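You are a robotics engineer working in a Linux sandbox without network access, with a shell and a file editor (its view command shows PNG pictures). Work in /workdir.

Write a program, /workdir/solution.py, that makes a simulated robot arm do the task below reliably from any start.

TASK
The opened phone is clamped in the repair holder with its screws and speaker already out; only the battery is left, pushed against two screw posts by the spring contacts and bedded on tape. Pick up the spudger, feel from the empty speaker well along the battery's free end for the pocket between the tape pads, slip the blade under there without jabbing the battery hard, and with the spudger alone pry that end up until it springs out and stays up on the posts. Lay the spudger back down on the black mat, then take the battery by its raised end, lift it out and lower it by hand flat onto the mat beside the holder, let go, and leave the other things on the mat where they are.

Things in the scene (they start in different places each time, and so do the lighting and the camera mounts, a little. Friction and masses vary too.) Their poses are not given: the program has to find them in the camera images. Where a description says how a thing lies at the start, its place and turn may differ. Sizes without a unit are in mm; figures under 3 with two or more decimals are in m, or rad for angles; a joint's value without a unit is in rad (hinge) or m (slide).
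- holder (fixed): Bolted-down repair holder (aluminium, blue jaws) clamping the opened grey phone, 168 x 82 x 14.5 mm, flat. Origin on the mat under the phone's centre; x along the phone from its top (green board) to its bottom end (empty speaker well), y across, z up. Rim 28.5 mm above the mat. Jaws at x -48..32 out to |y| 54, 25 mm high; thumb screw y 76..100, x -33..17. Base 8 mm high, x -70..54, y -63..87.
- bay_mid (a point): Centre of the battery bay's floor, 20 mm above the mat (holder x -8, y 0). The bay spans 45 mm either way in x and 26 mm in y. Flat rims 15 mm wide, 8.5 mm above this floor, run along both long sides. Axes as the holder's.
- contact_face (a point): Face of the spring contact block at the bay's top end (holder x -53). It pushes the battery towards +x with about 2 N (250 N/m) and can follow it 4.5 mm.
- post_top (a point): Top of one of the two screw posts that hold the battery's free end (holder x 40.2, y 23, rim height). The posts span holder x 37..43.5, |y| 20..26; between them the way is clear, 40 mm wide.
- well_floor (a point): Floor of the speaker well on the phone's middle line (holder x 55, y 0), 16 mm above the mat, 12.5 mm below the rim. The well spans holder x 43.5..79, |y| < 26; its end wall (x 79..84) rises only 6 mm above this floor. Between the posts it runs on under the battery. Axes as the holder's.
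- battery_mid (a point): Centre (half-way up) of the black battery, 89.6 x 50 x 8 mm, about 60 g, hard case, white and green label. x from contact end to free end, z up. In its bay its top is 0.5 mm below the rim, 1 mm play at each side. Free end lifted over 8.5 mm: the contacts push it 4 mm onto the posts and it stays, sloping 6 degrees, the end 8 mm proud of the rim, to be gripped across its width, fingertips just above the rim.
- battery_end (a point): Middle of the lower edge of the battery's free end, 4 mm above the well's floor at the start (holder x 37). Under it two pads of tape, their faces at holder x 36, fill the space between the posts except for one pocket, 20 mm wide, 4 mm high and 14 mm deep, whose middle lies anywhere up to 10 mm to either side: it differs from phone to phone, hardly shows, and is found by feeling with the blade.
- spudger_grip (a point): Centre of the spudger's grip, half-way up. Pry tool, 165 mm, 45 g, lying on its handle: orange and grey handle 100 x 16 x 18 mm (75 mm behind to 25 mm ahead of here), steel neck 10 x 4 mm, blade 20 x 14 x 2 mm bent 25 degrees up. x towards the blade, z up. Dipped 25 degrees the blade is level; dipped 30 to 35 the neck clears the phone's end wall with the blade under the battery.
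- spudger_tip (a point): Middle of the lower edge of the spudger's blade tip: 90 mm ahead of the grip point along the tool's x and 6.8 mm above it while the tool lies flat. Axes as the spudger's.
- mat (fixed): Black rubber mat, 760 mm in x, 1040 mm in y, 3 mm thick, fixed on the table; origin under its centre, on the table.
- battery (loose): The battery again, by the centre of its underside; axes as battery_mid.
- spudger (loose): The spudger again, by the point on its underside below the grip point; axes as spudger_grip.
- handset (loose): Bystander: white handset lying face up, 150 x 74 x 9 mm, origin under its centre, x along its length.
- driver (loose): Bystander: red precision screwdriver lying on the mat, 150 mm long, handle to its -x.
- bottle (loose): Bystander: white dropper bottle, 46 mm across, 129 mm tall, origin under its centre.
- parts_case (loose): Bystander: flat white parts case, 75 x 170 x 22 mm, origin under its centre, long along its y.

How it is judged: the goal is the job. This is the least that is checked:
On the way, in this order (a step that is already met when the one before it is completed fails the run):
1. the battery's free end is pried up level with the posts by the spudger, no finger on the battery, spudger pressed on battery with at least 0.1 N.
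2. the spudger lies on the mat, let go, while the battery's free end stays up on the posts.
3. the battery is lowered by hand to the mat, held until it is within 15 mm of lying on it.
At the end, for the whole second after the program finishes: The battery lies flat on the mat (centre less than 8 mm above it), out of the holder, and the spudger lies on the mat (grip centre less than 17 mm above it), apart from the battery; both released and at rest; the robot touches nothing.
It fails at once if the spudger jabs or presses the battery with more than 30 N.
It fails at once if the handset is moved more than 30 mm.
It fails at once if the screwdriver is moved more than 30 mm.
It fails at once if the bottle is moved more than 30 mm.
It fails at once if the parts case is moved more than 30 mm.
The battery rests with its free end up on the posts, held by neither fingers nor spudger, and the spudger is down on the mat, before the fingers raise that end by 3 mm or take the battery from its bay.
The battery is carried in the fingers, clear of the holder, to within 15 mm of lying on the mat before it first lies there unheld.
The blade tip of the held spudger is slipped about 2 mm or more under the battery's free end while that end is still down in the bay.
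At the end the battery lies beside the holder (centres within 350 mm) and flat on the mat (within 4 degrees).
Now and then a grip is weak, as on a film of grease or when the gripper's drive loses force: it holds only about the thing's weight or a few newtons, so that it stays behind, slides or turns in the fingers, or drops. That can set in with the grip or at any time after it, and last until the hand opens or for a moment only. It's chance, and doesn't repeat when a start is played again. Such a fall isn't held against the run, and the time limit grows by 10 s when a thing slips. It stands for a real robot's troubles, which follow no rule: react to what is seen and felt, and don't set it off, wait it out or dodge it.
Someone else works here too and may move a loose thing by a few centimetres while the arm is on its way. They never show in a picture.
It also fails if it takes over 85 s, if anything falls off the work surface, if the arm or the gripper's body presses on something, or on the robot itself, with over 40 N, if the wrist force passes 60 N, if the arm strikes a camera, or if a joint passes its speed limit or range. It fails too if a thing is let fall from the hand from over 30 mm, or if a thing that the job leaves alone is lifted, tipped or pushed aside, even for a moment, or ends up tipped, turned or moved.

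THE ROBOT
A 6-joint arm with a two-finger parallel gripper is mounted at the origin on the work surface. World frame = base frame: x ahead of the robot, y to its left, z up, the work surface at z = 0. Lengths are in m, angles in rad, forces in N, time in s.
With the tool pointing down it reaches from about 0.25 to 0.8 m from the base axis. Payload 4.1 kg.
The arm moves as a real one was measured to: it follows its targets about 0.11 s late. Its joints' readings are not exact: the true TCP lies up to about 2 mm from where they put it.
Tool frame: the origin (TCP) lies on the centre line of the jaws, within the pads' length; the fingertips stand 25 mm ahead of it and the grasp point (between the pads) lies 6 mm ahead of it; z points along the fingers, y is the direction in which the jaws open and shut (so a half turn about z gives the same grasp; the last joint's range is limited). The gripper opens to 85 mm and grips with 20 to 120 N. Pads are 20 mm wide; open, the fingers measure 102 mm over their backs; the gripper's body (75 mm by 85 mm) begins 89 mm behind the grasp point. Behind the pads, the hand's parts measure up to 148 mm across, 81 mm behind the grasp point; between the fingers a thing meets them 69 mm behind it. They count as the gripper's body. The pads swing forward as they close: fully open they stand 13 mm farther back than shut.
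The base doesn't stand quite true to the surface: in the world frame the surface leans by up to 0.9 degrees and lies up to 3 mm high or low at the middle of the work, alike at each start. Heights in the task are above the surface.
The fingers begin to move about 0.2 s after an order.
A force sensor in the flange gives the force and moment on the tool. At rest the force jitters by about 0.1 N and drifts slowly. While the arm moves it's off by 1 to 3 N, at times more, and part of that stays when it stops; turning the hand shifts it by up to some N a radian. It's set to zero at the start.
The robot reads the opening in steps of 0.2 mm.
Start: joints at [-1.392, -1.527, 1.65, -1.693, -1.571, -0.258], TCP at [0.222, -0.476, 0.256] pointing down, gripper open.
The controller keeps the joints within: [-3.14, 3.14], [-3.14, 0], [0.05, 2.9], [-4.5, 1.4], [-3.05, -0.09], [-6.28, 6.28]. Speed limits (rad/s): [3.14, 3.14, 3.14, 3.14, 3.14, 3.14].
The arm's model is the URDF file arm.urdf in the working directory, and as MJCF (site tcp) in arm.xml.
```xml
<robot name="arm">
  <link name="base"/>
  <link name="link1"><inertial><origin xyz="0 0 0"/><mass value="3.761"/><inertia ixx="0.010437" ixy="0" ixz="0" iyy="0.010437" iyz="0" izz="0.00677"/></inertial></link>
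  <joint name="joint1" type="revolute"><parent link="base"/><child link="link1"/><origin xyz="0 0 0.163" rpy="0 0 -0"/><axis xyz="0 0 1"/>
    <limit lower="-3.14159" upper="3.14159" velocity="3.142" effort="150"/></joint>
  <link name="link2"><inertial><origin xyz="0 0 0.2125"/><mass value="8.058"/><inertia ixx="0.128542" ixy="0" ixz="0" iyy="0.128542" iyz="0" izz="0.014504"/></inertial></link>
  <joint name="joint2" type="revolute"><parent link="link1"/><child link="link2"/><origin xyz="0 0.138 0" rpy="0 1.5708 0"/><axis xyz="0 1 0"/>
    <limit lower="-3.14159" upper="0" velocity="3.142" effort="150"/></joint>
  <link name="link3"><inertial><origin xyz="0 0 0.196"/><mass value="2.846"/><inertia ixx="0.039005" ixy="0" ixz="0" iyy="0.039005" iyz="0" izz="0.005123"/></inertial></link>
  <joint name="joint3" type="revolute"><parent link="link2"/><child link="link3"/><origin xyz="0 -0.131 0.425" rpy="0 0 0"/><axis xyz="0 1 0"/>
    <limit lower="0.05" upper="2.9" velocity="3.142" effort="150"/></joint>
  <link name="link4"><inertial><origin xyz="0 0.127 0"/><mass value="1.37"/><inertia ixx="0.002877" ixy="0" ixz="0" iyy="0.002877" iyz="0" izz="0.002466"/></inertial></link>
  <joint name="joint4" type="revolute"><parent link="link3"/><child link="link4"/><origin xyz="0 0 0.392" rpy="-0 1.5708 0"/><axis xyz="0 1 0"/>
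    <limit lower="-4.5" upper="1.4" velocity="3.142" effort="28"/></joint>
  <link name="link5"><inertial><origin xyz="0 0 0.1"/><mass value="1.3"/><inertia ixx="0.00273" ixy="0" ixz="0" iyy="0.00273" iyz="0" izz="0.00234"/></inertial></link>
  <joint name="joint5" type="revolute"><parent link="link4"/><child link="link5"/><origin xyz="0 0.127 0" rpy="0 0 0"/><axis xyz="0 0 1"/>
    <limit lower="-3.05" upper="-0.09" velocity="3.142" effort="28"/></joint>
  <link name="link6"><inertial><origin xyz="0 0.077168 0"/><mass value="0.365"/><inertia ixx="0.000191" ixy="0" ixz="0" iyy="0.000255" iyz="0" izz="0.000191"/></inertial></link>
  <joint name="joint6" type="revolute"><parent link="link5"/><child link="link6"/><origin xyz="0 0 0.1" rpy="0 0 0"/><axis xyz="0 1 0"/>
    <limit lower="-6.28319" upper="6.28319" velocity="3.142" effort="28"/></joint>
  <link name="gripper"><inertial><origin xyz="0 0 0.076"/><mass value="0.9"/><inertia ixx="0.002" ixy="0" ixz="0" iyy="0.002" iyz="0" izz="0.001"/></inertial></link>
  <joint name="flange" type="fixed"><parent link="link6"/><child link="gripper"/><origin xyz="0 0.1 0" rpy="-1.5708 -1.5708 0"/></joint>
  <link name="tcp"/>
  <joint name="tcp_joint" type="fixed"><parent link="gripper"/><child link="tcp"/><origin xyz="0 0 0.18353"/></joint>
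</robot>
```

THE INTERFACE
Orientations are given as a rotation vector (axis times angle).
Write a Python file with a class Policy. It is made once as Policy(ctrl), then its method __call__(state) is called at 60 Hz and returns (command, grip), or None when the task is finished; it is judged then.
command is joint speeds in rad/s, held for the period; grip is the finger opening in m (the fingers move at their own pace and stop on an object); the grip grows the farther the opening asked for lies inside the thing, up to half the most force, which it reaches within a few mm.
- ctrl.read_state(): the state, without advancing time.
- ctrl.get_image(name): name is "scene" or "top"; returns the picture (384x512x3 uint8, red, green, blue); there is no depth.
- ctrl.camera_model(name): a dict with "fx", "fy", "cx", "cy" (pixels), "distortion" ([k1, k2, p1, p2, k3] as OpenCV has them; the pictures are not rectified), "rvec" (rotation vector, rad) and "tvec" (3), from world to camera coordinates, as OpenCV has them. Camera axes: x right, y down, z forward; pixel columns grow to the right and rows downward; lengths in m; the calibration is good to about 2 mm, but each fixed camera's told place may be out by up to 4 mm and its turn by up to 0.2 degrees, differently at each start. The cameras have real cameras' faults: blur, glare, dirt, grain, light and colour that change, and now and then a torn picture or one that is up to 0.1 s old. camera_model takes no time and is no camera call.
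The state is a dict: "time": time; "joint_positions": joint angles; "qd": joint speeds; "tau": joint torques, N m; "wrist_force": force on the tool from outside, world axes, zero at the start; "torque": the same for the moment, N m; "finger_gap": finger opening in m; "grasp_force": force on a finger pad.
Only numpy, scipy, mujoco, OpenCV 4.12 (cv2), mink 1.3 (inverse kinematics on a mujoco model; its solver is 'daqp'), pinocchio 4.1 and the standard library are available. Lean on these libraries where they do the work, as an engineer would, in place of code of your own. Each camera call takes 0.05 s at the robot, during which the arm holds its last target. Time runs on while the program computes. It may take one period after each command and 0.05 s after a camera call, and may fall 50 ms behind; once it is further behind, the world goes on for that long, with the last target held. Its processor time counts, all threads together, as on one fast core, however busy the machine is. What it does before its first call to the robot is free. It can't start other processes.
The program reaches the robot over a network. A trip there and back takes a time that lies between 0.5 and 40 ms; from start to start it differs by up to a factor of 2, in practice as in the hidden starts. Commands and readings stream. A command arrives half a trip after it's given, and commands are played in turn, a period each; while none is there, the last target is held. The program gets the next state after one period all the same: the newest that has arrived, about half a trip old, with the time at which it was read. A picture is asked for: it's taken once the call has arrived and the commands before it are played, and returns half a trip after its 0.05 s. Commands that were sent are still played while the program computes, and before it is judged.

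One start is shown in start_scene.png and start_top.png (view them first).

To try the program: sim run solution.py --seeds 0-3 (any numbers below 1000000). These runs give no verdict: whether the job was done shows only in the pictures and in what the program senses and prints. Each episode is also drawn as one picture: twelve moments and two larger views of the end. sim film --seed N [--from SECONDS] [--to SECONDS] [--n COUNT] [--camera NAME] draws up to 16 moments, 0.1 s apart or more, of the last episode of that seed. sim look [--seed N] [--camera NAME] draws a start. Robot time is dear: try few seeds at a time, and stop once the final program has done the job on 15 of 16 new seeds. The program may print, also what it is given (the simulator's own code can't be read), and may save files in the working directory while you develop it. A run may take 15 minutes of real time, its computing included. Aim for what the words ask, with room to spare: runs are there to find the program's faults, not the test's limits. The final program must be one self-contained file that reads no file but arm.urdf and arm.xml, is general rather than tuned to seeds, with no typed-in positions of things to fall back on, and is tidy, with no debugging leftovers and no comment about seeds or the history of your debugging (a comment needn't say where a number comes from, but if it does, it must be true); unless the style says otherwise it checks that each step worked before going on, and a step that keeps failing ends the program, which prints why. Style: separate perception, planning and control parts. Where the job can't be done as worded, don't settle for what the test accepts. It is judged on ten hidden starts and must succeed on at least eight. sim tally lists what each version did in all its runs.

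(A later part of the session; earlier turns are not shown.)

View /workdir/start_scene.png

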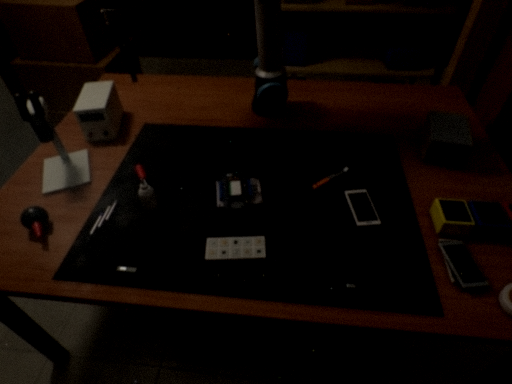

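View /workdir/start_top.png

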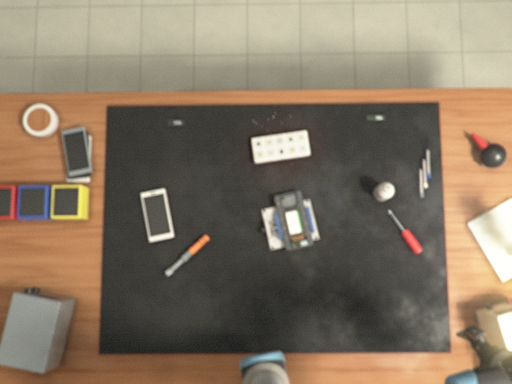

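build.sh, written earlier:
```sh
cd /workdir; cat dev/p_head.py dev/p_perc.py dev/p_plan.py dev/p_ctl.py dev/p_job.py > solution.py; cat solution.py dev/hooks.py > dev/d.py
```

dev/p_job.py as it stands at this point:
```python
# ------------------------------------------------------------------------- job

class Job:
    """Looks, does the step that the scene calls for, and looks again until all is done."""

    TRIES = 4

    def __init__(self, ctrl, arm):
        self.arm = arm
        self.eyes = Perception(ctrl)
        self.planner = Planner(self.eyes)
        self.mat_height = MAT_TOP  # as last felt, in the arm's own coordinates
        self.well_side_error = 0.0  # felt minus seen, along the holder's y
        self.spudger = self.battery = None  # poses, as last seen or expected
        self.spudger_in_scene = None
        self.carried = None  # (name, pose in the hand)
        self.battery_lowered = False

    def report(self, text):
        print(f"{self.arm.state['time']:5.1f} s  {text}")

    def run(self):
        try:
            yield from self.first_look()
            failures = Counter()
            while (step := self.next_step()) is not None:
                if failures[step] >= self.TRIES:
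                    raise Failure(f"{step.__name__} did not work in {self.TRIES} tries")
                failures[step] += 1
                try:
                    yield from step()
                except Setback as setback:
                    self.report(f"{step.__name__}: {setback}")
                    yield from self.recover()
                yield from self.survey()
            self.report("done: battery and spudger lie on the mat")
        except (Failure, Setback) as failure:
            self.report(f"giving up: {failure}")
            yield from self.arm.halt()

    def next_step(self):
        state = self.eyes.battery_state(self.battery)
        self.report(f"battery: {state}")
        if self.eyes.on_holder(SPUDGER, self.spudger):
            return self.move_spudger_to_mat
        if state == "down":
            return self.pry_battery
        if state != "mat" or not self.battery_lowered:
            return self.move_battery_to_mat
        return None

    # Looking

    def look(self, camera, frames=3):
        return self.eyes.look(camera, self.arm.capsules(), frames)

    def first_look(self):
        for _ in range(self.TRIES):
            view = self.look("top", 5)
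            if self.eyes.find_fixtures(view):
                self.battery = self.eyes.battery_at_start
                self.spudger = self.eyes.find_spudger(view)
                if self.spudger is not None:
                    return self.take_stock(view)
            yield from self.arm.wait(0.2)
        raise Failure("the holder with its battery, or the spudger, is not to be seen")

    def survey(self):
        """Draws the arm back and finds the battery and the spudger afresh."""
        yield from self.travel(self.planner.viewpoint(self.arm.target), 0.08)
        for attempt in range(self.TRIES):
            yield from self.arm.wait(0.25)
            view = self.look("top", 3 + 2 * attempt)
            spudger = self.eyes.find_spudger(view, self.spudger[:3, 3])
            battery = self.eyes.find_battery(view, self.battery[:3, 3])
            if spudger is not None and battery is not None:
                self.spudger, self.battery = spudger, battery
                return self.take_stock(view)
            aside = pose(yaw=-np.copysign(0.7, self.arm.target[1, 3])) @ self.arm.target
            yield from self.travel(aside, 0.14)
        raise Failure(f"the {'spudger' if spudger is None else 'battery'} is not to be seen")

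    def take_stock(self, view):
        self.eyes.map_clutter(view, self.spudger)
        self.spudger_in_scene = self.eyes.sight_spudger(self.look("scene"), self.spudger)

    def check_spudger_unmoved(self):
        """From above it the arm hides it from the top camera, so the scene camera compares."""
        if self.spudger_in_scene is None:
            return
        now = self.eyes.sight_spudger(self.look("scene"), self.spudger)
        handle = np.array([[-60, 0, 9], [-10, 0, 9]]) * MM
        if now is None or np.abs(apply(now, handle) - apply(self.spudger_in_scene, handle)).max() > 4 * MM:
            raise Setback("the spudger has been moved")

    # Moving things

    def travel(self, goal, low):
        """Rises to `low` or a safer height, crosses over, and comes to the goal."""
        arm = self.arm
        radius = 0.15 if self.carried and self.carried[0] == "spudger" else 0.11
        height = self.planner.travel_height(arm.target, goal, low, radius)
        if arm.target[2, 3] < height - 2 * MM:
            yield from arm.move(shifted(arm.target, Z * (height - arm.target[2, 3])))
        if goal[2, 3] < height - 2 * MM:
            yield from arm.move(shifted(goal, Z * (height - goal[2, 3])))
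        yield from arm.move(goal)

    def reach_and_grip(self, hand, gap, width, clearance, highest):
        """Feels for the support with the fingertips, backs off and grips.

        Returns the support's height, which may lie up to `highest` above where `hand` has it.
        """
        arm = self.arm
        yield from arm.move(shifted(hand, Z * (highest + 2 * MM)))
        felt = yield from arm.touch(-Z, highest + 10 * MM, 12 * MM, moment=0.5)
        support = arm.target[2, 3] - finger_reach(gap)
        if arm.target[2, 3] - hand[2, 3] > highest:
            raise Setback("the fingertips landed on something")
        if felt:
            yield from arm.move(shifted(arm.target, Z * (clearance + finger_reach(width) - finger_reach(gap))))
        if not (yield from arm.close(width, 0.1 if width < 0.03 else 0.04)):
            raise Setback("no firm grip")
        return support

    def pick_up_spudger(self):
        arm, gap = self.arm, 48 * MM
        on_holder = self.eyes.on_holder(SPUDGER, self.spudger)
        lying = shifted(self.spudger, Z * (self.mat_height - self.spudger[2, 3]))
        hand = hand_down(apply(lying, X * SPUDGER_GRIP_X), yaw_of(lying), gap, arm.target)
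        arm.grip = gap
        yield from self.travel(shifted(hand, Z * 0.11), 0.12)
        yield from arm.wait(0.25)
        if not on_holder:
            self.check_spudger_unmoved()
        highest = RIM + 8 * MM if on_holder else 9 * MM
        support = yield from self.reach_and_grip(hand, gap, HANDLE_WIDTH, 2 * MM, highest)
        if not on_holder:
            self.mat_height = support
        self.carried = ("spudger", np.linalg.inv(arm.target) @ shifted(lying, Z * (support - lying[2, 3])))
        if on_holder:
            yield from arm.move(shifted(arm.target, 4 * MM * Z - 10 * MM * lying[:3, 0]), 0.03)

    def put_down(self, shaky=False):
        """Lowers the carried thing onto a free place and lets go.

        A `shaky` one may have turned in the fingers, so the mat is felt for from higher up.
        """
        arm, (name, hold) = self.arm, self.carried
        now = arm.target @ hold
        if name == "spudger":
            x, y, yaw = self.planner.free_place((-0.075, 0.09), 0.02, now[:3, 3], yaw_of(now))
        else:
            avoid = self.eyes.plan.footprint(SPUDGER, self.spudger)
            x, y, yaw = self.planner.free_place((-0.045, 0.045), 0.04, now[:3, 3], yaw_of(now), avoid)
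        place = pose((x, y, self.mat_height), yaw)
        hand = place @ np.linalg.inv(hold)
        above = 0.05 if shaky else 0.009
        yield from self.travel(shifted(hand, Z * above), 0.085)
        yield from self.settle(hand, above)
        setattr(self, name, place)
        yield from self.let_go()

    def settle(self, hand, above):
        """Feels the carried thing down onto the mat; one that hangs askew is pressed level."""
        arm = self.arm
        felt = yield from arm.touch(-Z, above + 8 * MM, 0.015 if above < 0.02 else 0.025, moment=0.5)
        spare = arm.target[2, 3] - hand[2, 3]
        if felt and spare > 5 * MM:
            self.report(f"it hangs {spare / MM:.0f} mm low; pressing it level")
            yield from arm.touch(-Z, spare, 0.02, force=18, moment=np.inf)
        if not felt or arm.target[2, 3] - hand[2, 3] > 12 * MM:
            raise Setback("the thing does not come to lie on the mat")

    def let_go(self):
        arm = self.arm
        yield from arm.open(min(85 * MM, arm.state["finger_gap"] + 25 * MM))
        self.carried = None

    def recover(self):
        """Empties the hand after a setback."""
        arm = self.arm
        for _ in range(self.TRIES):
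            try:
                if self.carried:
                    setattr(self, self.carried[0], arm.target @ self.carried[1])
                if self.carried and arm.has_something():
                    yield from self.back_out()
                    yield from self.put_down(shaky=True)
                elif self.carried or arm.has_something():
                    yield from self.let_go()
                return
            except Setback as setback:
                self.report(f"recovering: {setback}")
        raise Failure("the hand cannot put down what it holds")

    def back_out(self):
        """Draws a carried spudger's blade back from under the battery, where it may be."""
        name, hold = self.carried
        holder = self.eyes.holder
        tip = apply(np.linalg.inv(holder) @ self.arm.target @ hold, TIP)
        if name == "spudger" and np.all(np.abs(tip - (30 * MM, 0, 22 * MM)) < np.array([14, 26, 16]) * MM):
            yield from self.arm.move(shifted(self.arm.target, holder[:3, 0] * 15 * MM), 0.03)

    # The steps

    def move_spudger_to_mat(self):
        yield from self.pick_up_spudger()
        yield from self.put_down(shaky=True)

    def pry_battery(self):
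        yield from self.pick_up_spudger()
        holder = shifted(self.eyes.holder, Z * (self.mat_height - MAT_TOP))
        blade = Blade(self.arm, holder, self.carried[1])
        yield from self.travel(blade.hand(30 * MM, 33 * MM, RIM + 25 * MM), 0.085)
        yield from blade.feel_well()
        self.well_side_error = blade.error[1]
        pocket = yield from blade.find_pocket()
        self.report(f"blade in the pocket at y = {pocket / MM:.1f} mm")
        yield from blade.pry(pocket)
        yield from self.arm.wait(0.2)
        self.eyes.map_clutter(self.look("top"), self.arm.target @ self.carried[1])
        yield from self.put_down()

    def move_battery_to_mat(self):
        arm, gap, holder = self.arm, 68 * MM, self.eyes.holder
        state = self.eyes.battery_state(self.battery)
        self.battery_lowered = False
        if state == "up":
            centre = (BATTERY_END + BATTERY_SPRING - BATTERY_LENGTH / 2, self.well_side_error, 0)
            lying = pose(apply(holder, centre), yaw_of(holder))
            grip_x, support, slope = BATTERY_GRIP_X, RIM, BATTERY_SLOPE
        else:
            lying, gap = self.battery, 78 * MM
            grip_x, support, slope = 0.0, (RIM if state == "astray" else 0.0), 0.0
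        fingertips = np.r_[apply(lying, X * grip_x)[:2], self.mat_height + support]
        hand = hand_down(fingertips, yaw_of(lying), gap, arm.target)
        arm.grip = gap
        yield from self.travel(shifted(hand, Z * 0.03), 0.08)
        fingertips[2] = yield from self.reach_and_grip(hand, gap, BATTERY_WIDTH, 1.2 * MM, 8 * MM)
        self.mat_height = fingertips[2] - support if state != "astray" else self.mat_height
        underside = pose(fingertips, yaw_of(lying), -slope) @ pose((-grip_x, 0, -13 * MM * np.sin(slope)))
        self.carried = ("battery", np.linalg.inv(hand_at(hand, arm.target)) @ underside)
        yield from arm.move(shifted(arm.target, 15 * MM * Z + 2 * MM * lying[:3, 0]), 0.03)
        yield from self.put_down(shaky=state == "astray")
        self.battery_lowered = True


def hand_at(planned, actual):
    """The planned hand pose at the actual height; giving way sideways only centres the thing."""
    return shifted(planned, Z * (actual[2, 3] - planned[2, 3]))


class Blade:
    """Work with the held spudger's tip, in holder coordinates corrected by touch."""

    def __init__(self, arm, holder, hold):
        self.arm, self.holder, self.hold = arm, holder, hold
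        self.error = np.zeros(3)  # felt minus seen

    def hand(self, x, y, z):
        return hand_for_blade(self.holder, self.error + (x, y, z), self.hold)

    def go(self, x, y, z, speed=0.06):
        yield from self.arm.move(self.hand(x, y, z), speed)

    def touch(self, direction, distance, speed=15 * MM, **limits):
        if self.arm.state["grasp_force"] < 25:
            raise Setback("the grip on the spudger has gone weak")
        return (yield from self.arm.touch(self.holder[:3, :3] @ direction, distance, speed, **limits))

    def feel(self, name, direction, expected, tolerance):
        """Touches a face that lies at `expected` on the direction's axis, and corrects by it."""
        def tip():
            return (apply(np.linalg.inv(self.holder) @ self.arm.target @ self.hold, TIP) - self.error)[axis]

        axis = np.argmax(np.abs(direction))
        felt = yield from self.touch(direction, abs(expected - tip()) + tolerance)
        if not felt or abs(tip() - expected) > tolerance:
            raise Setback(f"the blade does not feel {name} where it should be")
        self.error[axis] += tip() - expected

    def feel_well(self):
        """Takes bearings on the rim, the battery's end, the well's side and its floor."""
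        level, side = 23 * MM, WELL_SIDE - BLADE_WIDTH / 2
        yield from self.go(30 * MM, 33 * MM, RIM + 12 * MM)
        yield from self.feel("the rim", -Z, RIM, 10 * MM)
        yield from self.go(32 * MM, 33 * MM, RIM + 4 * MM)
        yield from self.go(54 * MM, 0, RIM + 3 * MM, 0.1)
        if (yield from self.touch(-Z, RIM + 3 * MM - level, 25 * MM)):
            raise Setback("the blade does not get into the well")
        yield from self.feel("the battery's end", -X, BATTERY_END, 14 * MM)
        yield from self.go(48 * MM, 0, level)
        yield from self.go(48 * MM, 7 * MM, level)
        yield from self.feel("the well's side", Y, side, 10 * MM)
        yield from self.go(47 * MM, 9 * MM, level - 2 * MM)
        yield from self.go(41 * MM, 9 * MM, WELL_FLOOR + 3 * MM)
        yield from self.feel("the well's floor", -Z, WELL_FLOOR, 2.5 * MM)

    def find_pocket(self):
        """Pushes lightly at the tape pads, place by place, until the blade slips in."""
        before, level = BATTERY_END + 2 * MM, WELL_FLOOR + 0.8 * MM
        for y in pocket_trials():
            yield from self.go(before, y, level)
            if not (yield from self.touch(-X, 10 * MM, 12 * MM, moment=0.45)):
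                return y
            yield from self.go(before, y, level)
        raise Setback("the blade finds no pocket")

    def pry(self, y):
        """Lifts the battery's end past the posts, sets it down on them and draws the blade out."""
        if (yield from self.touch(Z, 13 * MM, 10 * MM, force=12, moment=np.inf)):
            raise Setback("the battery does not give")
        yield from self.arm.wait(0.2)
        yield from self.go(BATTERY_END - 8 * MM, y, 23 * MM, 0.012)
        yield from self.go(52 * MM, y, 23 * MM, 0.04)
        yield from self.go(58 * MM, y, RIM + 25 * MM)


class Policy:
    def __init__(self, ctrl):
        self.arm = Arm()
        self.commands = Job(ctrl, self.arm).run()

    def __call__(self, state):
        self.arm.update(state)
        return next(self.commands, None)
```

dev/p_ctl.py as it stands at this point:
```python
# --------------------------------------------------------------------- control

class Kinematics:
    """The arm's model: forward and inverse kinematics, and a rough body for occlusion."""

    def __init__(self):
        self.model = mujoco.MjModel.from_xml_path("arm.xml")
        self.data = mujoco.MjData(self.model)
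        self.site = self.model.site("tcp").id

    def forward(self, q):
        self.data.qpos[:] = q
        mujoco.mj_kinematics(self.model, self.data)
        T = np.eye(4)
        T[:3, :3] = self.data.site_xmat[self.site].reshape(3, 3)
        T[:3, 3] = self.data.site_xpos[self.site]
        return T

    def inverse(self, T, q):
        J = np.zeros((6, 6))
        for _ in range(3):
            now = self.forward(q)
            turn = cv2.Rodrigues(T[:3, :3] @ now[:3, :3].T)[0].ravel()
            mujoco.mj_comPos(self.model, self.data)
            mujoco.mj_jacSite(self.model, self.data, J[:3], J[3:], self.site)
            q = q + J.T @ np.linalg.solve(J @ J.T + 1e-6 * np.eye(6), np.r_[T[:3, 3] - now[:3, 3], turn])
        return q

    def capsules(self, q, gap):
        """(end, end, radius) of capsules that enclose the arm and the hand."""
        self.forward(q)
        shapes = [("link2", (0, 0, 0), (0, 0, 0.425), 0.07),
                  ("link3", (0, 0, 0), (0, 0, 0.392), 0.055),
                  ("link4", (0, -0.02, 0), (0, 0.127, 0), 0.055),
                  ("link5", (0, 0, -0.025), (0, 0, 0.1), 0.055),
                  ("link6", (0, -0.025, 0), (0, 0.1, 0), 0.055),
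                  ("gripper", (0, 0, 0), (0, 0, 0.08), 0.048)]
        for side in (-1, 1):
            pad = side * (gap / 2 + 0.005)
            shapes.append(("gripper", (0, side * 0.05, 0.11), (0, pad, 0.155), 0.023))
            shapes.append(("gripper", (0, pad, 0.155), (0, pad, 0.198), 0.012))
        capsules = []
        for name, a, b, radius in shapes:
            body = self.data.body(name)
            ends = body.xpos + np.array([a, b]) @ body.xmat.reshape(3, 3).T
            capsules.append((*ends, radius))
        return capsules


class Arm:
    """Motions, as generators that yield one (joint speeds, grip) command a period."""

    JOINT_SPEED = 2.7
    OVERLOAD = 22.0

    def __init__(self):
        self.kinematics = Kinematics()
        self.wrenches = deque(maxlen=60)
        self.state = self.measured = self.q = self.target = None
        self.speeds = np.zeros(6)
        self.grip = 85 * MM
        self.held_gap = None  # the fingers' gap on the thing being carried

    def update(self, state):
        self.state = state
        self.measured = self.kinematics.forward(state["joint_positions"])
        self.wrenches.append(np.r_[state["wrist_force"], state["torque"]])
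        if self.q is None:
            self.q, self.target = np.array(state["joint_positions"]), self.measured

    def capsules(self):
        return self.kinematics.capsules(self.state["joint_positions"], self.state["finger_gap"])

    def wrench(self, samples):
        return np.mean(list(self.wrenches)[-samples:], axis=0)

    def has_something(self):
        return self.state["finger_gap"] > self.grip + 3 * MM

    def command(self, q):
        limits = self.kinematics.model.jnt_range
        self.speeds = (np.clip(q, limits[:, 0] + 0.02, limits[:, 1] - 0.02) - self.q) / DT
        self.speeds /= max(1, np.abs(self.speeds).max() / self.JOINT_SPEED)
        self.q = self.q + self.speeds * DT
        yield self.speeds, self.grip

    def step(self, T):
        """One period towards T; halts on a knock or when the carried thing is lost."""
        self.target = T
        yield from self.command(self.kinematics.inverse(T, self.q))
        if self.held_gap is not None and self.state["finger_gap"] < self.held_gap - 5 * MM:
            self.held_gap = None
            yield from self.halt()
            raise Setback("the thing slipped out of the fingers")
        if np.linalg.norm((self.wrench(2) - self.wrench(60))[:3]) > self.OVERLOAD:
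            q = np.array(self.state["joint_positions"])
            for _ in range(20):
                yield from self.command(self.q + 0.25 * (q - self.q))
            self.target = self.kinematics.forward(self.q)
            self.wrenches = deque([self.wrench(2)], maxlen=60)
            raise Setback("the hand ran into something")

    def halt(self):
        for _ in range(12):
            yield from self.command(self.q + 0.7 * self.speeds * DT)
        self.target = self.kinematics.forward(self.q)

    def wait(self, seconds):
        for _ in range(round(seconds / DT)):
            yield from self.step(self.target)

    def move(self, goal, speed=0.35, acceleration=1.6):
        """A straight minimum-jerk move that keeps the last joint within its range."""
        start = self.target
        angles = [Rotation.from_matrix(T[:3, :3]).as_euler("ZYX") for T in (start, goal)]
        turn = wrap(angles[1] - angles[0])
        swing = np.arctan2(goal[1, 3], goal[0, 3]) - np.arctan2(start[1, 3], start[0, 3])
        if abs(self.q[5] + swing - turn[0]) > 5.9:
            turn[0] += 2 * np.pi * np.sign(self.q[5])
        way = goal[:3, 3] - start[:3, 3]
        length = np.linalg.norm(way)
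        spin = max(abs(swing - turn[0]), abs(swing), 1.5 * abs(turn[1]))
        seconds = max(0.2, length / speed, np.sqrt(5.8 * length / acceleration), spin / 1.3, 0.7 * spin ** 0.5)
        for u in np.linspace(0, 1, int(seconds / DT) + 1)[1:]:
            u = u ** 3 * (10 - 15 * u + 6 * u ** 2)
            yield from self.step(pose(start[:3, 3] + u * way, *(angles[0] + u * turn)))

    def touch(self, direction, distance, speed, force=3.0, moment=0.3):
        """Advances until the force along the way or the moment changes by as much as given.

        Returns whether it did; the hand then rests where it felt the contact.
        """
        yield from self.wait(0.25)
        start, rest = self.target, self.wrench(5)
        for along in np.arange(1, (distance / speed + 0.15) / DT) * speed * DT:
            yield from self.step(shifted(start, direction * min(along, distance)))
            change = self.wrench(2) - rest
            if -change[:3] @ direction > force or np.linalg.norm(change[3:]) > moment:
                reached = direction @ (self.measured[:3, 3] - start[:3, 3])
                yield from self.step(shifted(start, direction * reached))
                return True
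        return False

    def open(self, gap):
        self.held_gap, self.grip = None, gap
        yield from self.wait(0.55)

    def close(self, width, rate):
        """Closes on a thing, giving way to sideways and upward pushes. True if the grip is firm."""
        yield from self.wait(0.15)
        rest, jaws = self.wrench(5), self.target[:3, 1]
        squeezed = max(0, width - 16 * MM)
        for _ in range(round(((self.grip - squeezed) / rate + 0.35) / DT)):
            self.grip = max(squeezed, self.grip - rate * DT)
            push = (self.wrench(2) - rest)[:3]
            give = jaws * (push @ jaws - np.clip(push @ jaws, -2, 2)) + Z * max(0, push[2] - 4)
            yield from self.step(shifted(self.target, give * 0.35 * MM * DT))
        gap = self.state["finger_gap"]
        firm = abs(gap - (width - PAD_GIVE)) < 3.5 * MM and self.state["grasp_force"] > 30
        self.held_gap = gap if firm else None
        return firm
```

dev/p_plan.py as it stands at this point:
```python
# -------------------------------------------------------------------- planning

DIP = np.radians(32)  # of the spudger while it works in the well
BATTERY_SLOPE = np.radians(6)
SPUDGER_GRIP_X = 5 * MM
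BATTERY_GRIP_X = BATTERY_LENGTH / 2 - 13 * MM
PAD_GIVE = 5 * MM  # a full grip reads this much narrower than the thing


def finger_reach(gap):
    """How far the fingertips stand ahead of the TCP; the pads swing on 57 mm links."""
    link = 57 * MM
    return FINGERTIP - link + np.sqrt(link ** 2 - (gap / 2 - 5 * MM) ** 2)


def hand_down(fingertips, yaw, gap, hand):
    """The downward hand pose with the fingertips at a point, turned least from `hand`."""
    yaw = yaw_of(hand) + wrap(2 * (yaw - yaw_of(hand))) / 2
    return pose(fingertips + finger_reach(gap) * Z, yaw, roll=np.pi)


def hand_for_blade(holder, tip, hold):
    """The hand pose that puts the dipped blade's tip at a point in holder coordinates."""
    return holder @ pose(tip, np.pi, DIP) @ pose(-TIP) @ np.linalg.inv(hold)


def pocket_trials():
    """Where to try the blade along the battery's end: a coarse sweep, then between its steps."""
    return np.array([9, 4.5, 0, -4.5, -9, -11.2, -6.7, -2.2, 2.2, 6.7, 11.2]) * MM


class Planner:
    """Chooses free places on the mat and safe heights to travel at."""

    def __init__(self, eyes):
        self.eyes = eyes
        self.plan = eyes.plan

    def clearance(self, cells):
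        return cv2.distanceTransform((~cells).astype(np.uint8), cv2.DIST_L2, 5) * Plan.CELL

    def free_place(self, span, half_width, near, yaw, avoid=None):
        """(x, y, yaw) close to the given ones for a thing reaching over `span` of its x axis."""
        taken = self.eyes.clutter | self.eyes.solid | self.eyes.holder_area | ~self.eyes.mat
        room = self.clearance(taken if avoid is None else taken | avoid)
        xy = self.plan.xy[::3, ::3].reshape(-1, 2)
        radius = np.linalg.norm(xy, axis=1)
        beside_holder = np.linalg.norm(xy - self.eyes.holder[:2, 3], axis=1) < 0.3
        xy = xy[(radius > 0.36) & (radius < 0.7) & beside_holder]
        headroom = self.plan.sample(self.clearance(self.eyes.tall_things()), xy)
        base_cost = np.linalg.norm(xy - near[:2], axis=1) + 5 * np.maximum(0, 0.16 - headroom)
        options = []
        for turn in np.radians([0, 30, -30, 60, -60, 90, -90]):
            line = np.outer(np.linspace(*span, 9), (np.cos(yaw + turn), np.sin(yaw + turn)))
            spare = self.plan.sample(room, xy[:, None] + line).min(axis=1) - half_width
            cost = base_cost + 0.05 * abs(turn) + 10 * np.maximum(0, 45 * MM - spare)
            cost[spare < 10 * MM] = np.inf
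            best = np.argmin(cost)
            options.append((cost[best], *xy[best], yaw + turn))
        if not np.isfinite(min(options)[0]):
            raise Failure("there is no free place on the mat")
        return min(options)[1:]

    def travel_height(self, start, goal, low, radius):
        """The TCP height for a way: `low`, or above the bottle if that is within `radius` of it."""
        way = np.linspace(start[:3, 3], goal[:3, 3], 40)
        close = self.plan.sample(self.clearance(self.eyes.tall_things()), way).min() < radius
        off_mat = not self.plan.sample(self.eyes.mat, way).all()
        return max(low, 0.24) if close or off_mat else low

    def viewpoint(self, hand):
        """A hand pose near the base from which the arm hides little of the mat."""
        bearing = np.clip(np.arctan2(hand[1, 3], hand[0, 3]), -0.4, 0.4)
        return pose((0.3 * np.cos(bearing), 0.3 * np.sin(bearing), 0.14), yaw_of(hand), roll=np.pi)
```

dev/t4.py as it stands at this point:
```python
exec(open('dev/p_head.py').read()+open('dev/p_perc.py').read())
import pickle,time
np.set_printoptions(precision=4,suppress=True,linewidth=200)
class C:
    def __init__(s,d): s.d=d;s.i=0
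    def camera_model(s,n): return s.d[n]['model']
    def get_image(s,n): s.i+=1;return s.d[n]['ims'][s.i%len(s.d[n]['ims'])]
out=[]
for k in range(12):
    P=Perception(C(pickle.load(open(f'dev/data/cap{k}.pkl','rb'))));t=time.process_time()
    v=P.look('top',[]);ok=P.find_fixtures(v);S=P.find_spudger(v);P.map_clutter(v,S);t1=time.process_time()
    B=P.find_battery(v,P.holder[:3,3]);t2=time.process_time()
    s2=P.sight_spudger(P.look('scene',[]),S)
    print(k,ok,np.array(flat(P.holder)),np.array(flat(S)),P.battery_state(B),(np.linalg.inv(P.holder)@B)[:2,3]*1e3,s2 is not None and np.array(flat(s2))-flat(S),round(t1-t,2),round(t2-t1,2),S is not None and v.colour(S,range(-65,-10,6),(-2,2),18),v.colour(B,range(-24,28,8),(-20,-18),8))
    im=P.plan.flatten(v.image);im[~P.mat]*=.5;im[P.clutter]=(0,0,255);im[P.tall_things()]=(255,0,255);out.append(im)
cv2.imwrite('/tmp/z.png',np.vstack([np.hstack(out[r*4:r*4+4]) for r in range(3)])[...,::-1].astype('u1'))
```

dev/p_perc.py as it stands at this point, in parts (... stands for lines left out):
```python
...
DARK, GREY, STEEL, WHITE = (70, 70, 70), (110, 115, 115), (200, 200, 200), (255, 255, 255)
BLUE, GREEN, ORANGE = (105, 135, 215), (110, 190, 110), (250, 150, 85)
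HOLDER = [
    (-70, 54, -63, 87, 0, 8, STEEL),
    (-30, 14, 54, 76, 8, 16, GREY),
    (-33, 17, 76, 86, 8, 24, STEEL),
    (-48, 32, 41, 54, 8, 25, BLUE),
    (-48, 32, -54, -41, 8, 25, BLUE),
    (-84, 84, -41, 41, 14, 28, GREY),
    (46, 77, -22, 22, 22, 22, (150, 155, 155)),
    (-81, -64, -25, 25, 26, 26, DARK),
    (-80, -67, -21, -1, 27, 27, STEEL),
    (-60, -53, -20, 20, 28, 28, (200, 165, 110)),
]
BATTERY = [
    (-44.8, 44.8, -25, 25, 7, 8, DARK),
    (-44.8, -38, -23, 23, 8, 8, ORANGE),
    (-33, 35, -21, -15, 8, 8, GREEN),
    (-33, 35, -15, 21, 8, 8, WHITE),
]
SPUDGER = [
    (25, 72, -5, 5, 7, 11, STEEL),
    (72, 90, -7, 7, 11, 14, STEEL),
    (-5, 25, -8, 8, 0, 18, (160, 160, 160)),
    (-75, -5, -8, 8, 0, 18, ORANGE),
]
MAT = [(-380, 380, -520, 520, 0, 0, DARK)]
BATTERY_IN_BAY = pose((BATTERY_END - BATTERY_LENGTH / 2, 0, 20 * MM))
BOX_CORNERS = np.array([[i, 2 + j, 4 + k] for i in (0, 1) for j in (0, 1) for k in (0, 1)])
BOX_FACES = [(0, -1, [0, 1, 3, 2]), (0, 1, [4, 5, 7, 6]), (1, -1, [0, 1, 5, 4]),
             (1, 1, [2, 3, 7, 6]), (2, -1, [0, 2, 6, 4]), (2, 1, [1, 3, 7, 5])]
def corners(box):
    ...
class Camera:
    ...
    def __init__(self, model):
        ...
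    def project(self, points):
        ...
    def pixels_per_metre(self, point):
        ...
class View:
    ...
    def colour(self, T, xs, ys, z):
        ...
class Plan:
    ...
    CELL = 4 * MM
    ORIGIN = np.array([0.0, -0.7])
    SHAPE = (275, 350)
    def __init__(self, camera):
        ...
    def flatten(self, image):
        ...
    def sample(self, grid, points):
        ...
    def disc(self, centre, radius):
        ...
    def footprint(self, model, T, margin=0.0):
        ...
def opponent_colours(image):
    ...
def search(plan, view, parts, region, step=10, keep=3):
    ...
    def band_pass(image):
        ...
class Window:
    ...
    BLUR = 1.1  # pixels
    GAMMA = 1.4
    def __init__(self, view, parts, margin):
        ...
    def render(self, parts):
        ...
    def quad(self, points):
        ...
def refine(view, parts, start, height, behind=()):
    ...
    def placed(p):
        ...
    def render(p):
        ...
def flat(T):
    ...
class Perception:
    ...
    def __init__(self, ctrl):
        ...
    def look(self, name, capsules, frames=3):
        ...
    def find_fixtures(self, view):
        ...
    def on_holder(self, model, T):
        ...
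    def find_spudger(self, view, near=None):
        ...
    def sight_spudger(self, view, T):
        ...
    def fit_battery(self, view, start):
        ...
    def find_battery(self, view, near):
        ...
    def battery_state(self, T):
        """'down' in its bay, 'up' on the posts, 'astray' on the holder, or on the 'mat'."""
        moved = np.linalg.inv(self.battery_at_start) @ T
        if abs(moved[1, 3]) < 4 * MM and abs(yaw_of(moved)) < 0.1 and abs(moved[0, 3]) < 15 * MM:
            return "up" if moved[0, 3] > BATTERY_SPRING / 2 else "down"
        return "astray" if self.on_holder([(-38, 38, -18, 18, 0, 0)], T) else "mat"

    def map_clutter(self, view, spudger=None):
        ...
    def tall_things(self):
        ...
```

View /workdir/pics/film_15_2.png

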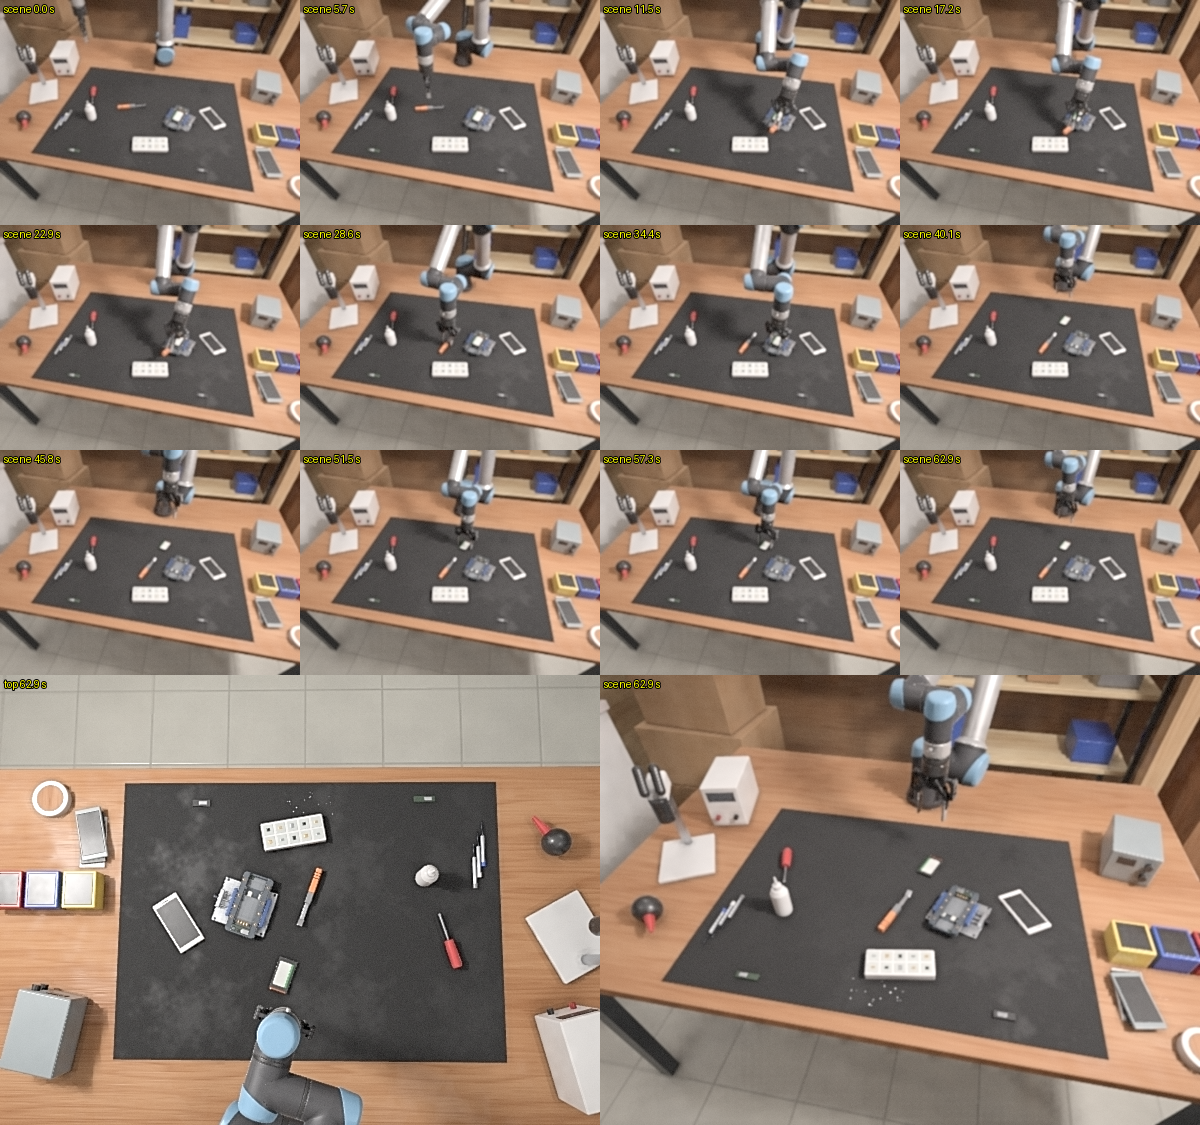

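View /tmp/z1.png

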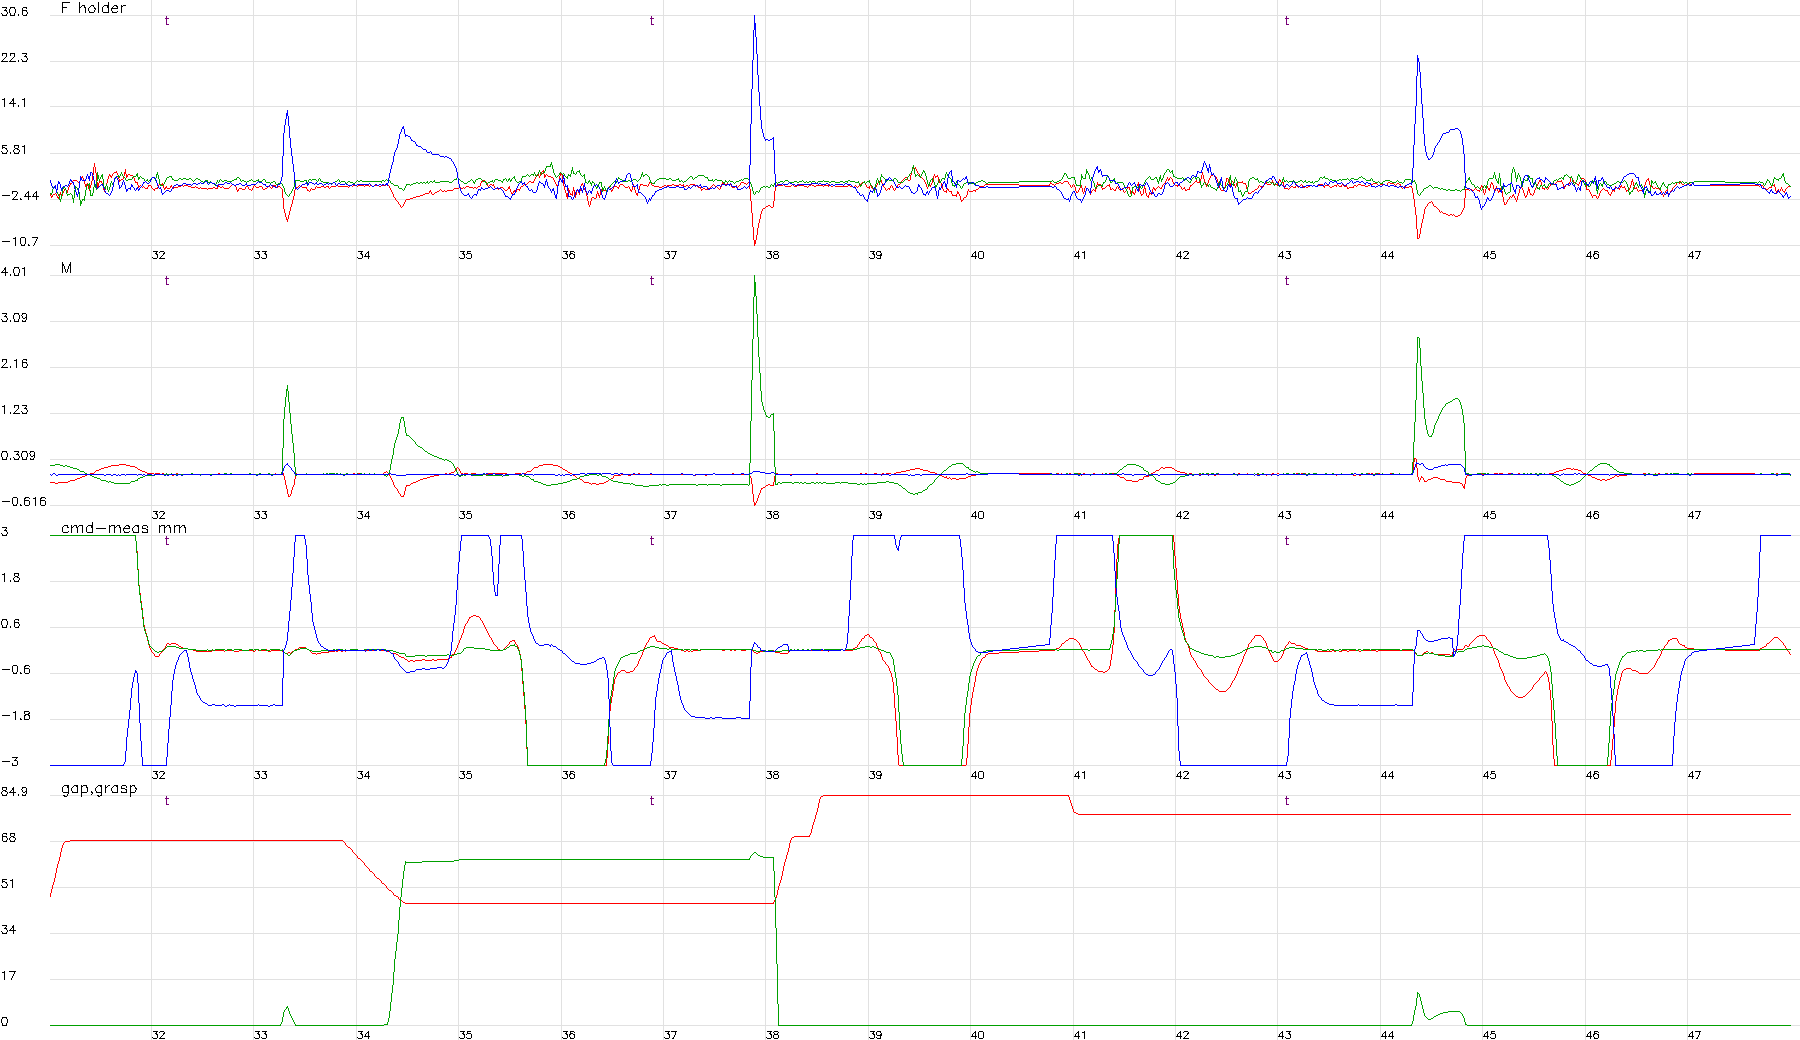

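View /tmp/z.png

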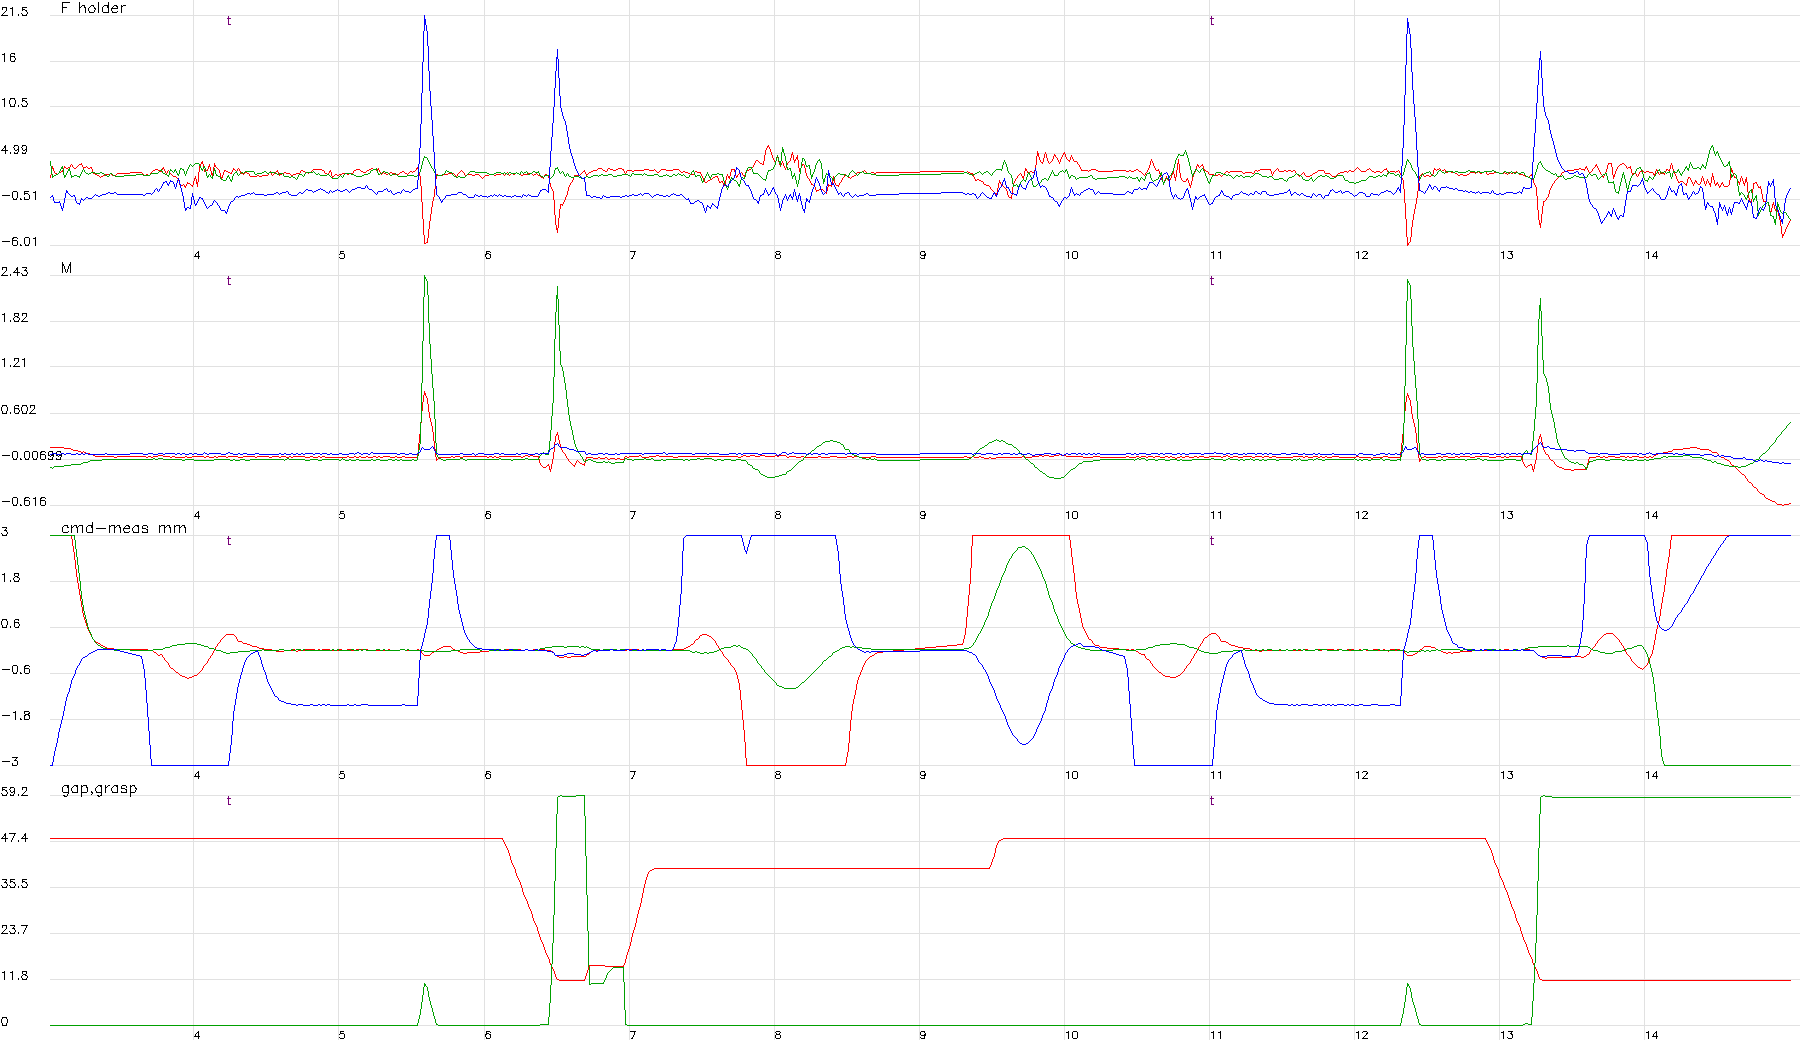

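```bash
cd /workdir; python - <<'E'
def sub(f,*pairs):
    s=open(f).read()
    for a,b in pairs:
        assert a in s,a
        s=s.replace(a,b)
    open(f,'w').write(s)
sub('dev/p_job.py',
("highest + 10 * MM, 12 * MM, moment=0.5)","highest + 10 * MM, CREEP, moment=0.4)"),
("Z * (highest + 2 * MM)","Z * (highest + 1 * MM)"),
("if on_holder else 9 * MM","if on_holder else 7 * MM"),
("1.2 * MM, 8 * MM)","1.2 * MM, 8 * MM if state == \"astray\" else 5 * MM)"),
("0.1 if width < 0.03 else 0.04","0.05 if width < 0.03 else 0.035"),
("arm, gap = self.arm, 48 * MM","arm, gap = self.arm, 44 * MM"),
("above = 0.05 if shaky else 0.009","above = 0.05 if shaky else 0.006"),
("""        felt = yield from arm.touch(-Z, above + 8 * MM, 0.015 if above < 0.02 else 0.025, moment=0.5)
""","""        felt = above > 6 * MM and (yield from arm.touch(-Z, above - 6 * MM, 30 * MM, moment=0.4))
        felt = felt or (yield from arm.touch(-Z, 14 * MM, CREEP, moment=0.4))
"""),
("        setattr(self, name, place)\n","        setattr(self, name, place)\n        self.battery_lowered = name == \"battery\"\n"),
("        self.battery_lowered = True\n",""),
)
sub('dev/p_ctl.py',("OVERLOAD = 22.0","OVERLOAD = 25.0"),("class Kinematics:","CREEP = 6 * MM  # per second, towards hard contacts\n\n\nclass Kinematics:"))
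sub('dev/p_plan.py',("radius > 0.36","radius > 0.43"))
sub('dev/p_perc.py',("abs(moved[1, 3]) < 4 * MM","abs(moved[1, 3]) < 6 * MM"),("> BATTERY_SPRING / 2","> 0.6 * BATTERY_SPRING"))
E
sh dev/build.sh; sim run dev/d.py --seeds 3-8
```

```text
seed 3: ran (45.34 s, 1.73 s of it while the program computed)
  peaks (forces smoothed over 0.04 s; joint_speed as a share of its limit): {'wrist_N': 12.46, 'joint_speed': 0.85}; upsets: ['spudger was moved 25 mm at 2.6 s']
  printed:
      0.1 s  battery: down
      3.6 s  pry_battery: the spudger has been moved
         shift [ 0.  -0.1]
      5.0 s  battery: down
         error [ 0.1  2.6 -0.5]
     23.9 s  blade in the pocket at y = 0.0 mm
         shift [ 4.1 -0.5]
     33.0 s  battery: up
     43.4 s  battery: mat
     43.4 s  done: battery and spudger lie on the mat
         dev/data/r_54_-9.pkl mat 3.6
seed 4: ran (40.07 s, 1.43 s of it while the program computed)
  peaks (forces smoothed over 0.04 s; joint_speed as a share of its limit): {'wrist_N': 9.97, 'joint_speed': 0.78}
  printed:
      0.1 s  battery: down
         error [2.8 1.7 0.4]
     18.8 s  blade in the pocket at y = 0.0 mm
         shift [4.6 0.8]
     27.5 s  battery: up
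     38.1 s  battery: mat
     38.1 s  done: battery and spudger lie on the mat
         dev/data/r_64_13.pkl mat 4.1
seed 5: ran (49.63 s, 1.73 s of it while the program computed)
  peaks (forces smoothed over 0.04 s; joint_speed as a share of its limit): {'wrist_N': 13.61, 'joint_speed': 0.75}
  printed:
      0.1 s  battery: down
      7.8 s  pry_battery: no firm grip
         shift [ 0.1 -0. ]
     10.0 s  battery: down
         error [ 0.3 -0.6  0.3]
     27.9 s  blade in the pocket at y = 4.5 mm
         shift [ 3.9 -0.2]
     37.4 s  battery: up
     47.7 s  battery: mat
     47.7 s  done: battery and spudger lie on the mat
         dev/data/r_43_-23.pkl mat 3.2
seed 6: ran (40.13 s, 1.48 s of it while the program computed)
  peaks (forces smoothed over 0.04 s; joint_speed as a share of its limit): {'wrist_N': 11.71, 'joint_speed': 0.82}
  printed:
      0.1 s  battery: down
         error [-2.   1.9 -2.8]
     19.0 s  blade in the pocket at y = 4.5 mm
         shift [4.  1.1]
     27.6 s  battery: up
     38.2 s  battery: mat
     38.2 s  done: battery and spudger lie on the mat
         dev/data/r_52_23.pkl mat 3.1
seed 7: ran (50.41 s, 1.67 s of it while the program computed)
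  peaks (forces smoothed over 0.04 s; joint_speed as a share of its limit): {'wrist_N': 11.64, 'joint_speed': 0.74}
  printed:
      0.0 s  battery: down
         error [-4.   0.9 -0.2]
     21.3 s  blade in the pocket at y = 0.0 mm
         shift [ 4.5 -0.8]
     30.9 s  battery: up
     35.8 s  move_battery_to_mat: no firm grip
         shift [ 4.7 -1.2]
     38.0 s  battery: up
     48.5 s  battery: mat
     48.5 s  done: battery and spudger lie on the mat
         dev/data/r_54_-19.pkl mat 3.9
seed 8: ran (40.88 s, 1.7 s of it while the program computed)
  peaks (forces smoothed over 0.04 s; joint_speed as a share of its limit): {'wrist_N': 13.18, 'joint_speed': 0.8}; upsets: ['spudger was moved 16 mm at 2.2 s']
  printed:
      0.0 s  battery: down
      2.9 s  pry_battery: the spudger has been moved
         shift [ 1.  -0.9]
      4.0 s  battery: down
         error [4.3 2.9 1.5]
     20.2 s  blade in the pocket at y = 4.5 mm
         shift [4.6 0.2]
     28.7 s  battery: up
     38.9 s  battery: mat
     38.9 s  done: battery and spudger lie on the mat
         dev/data/r_49_20.pkl mat 2.9
seed 3 drawn, picture: /workdir/pics/film_21_3.png
seed 4 drawn, picture: /workdir/pics/film_21_4.png
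seed 5 drawn, picture: /workdir/pics/film_21_5.png
seed 6 drawn, picture: /workdir/pics/film_21_6.png
seed 7 drawn, picture: /workdir/pics/film_21_7.png
seed 8 drawn, picture: /workdir/pics/film_21_8.png
6 run
```

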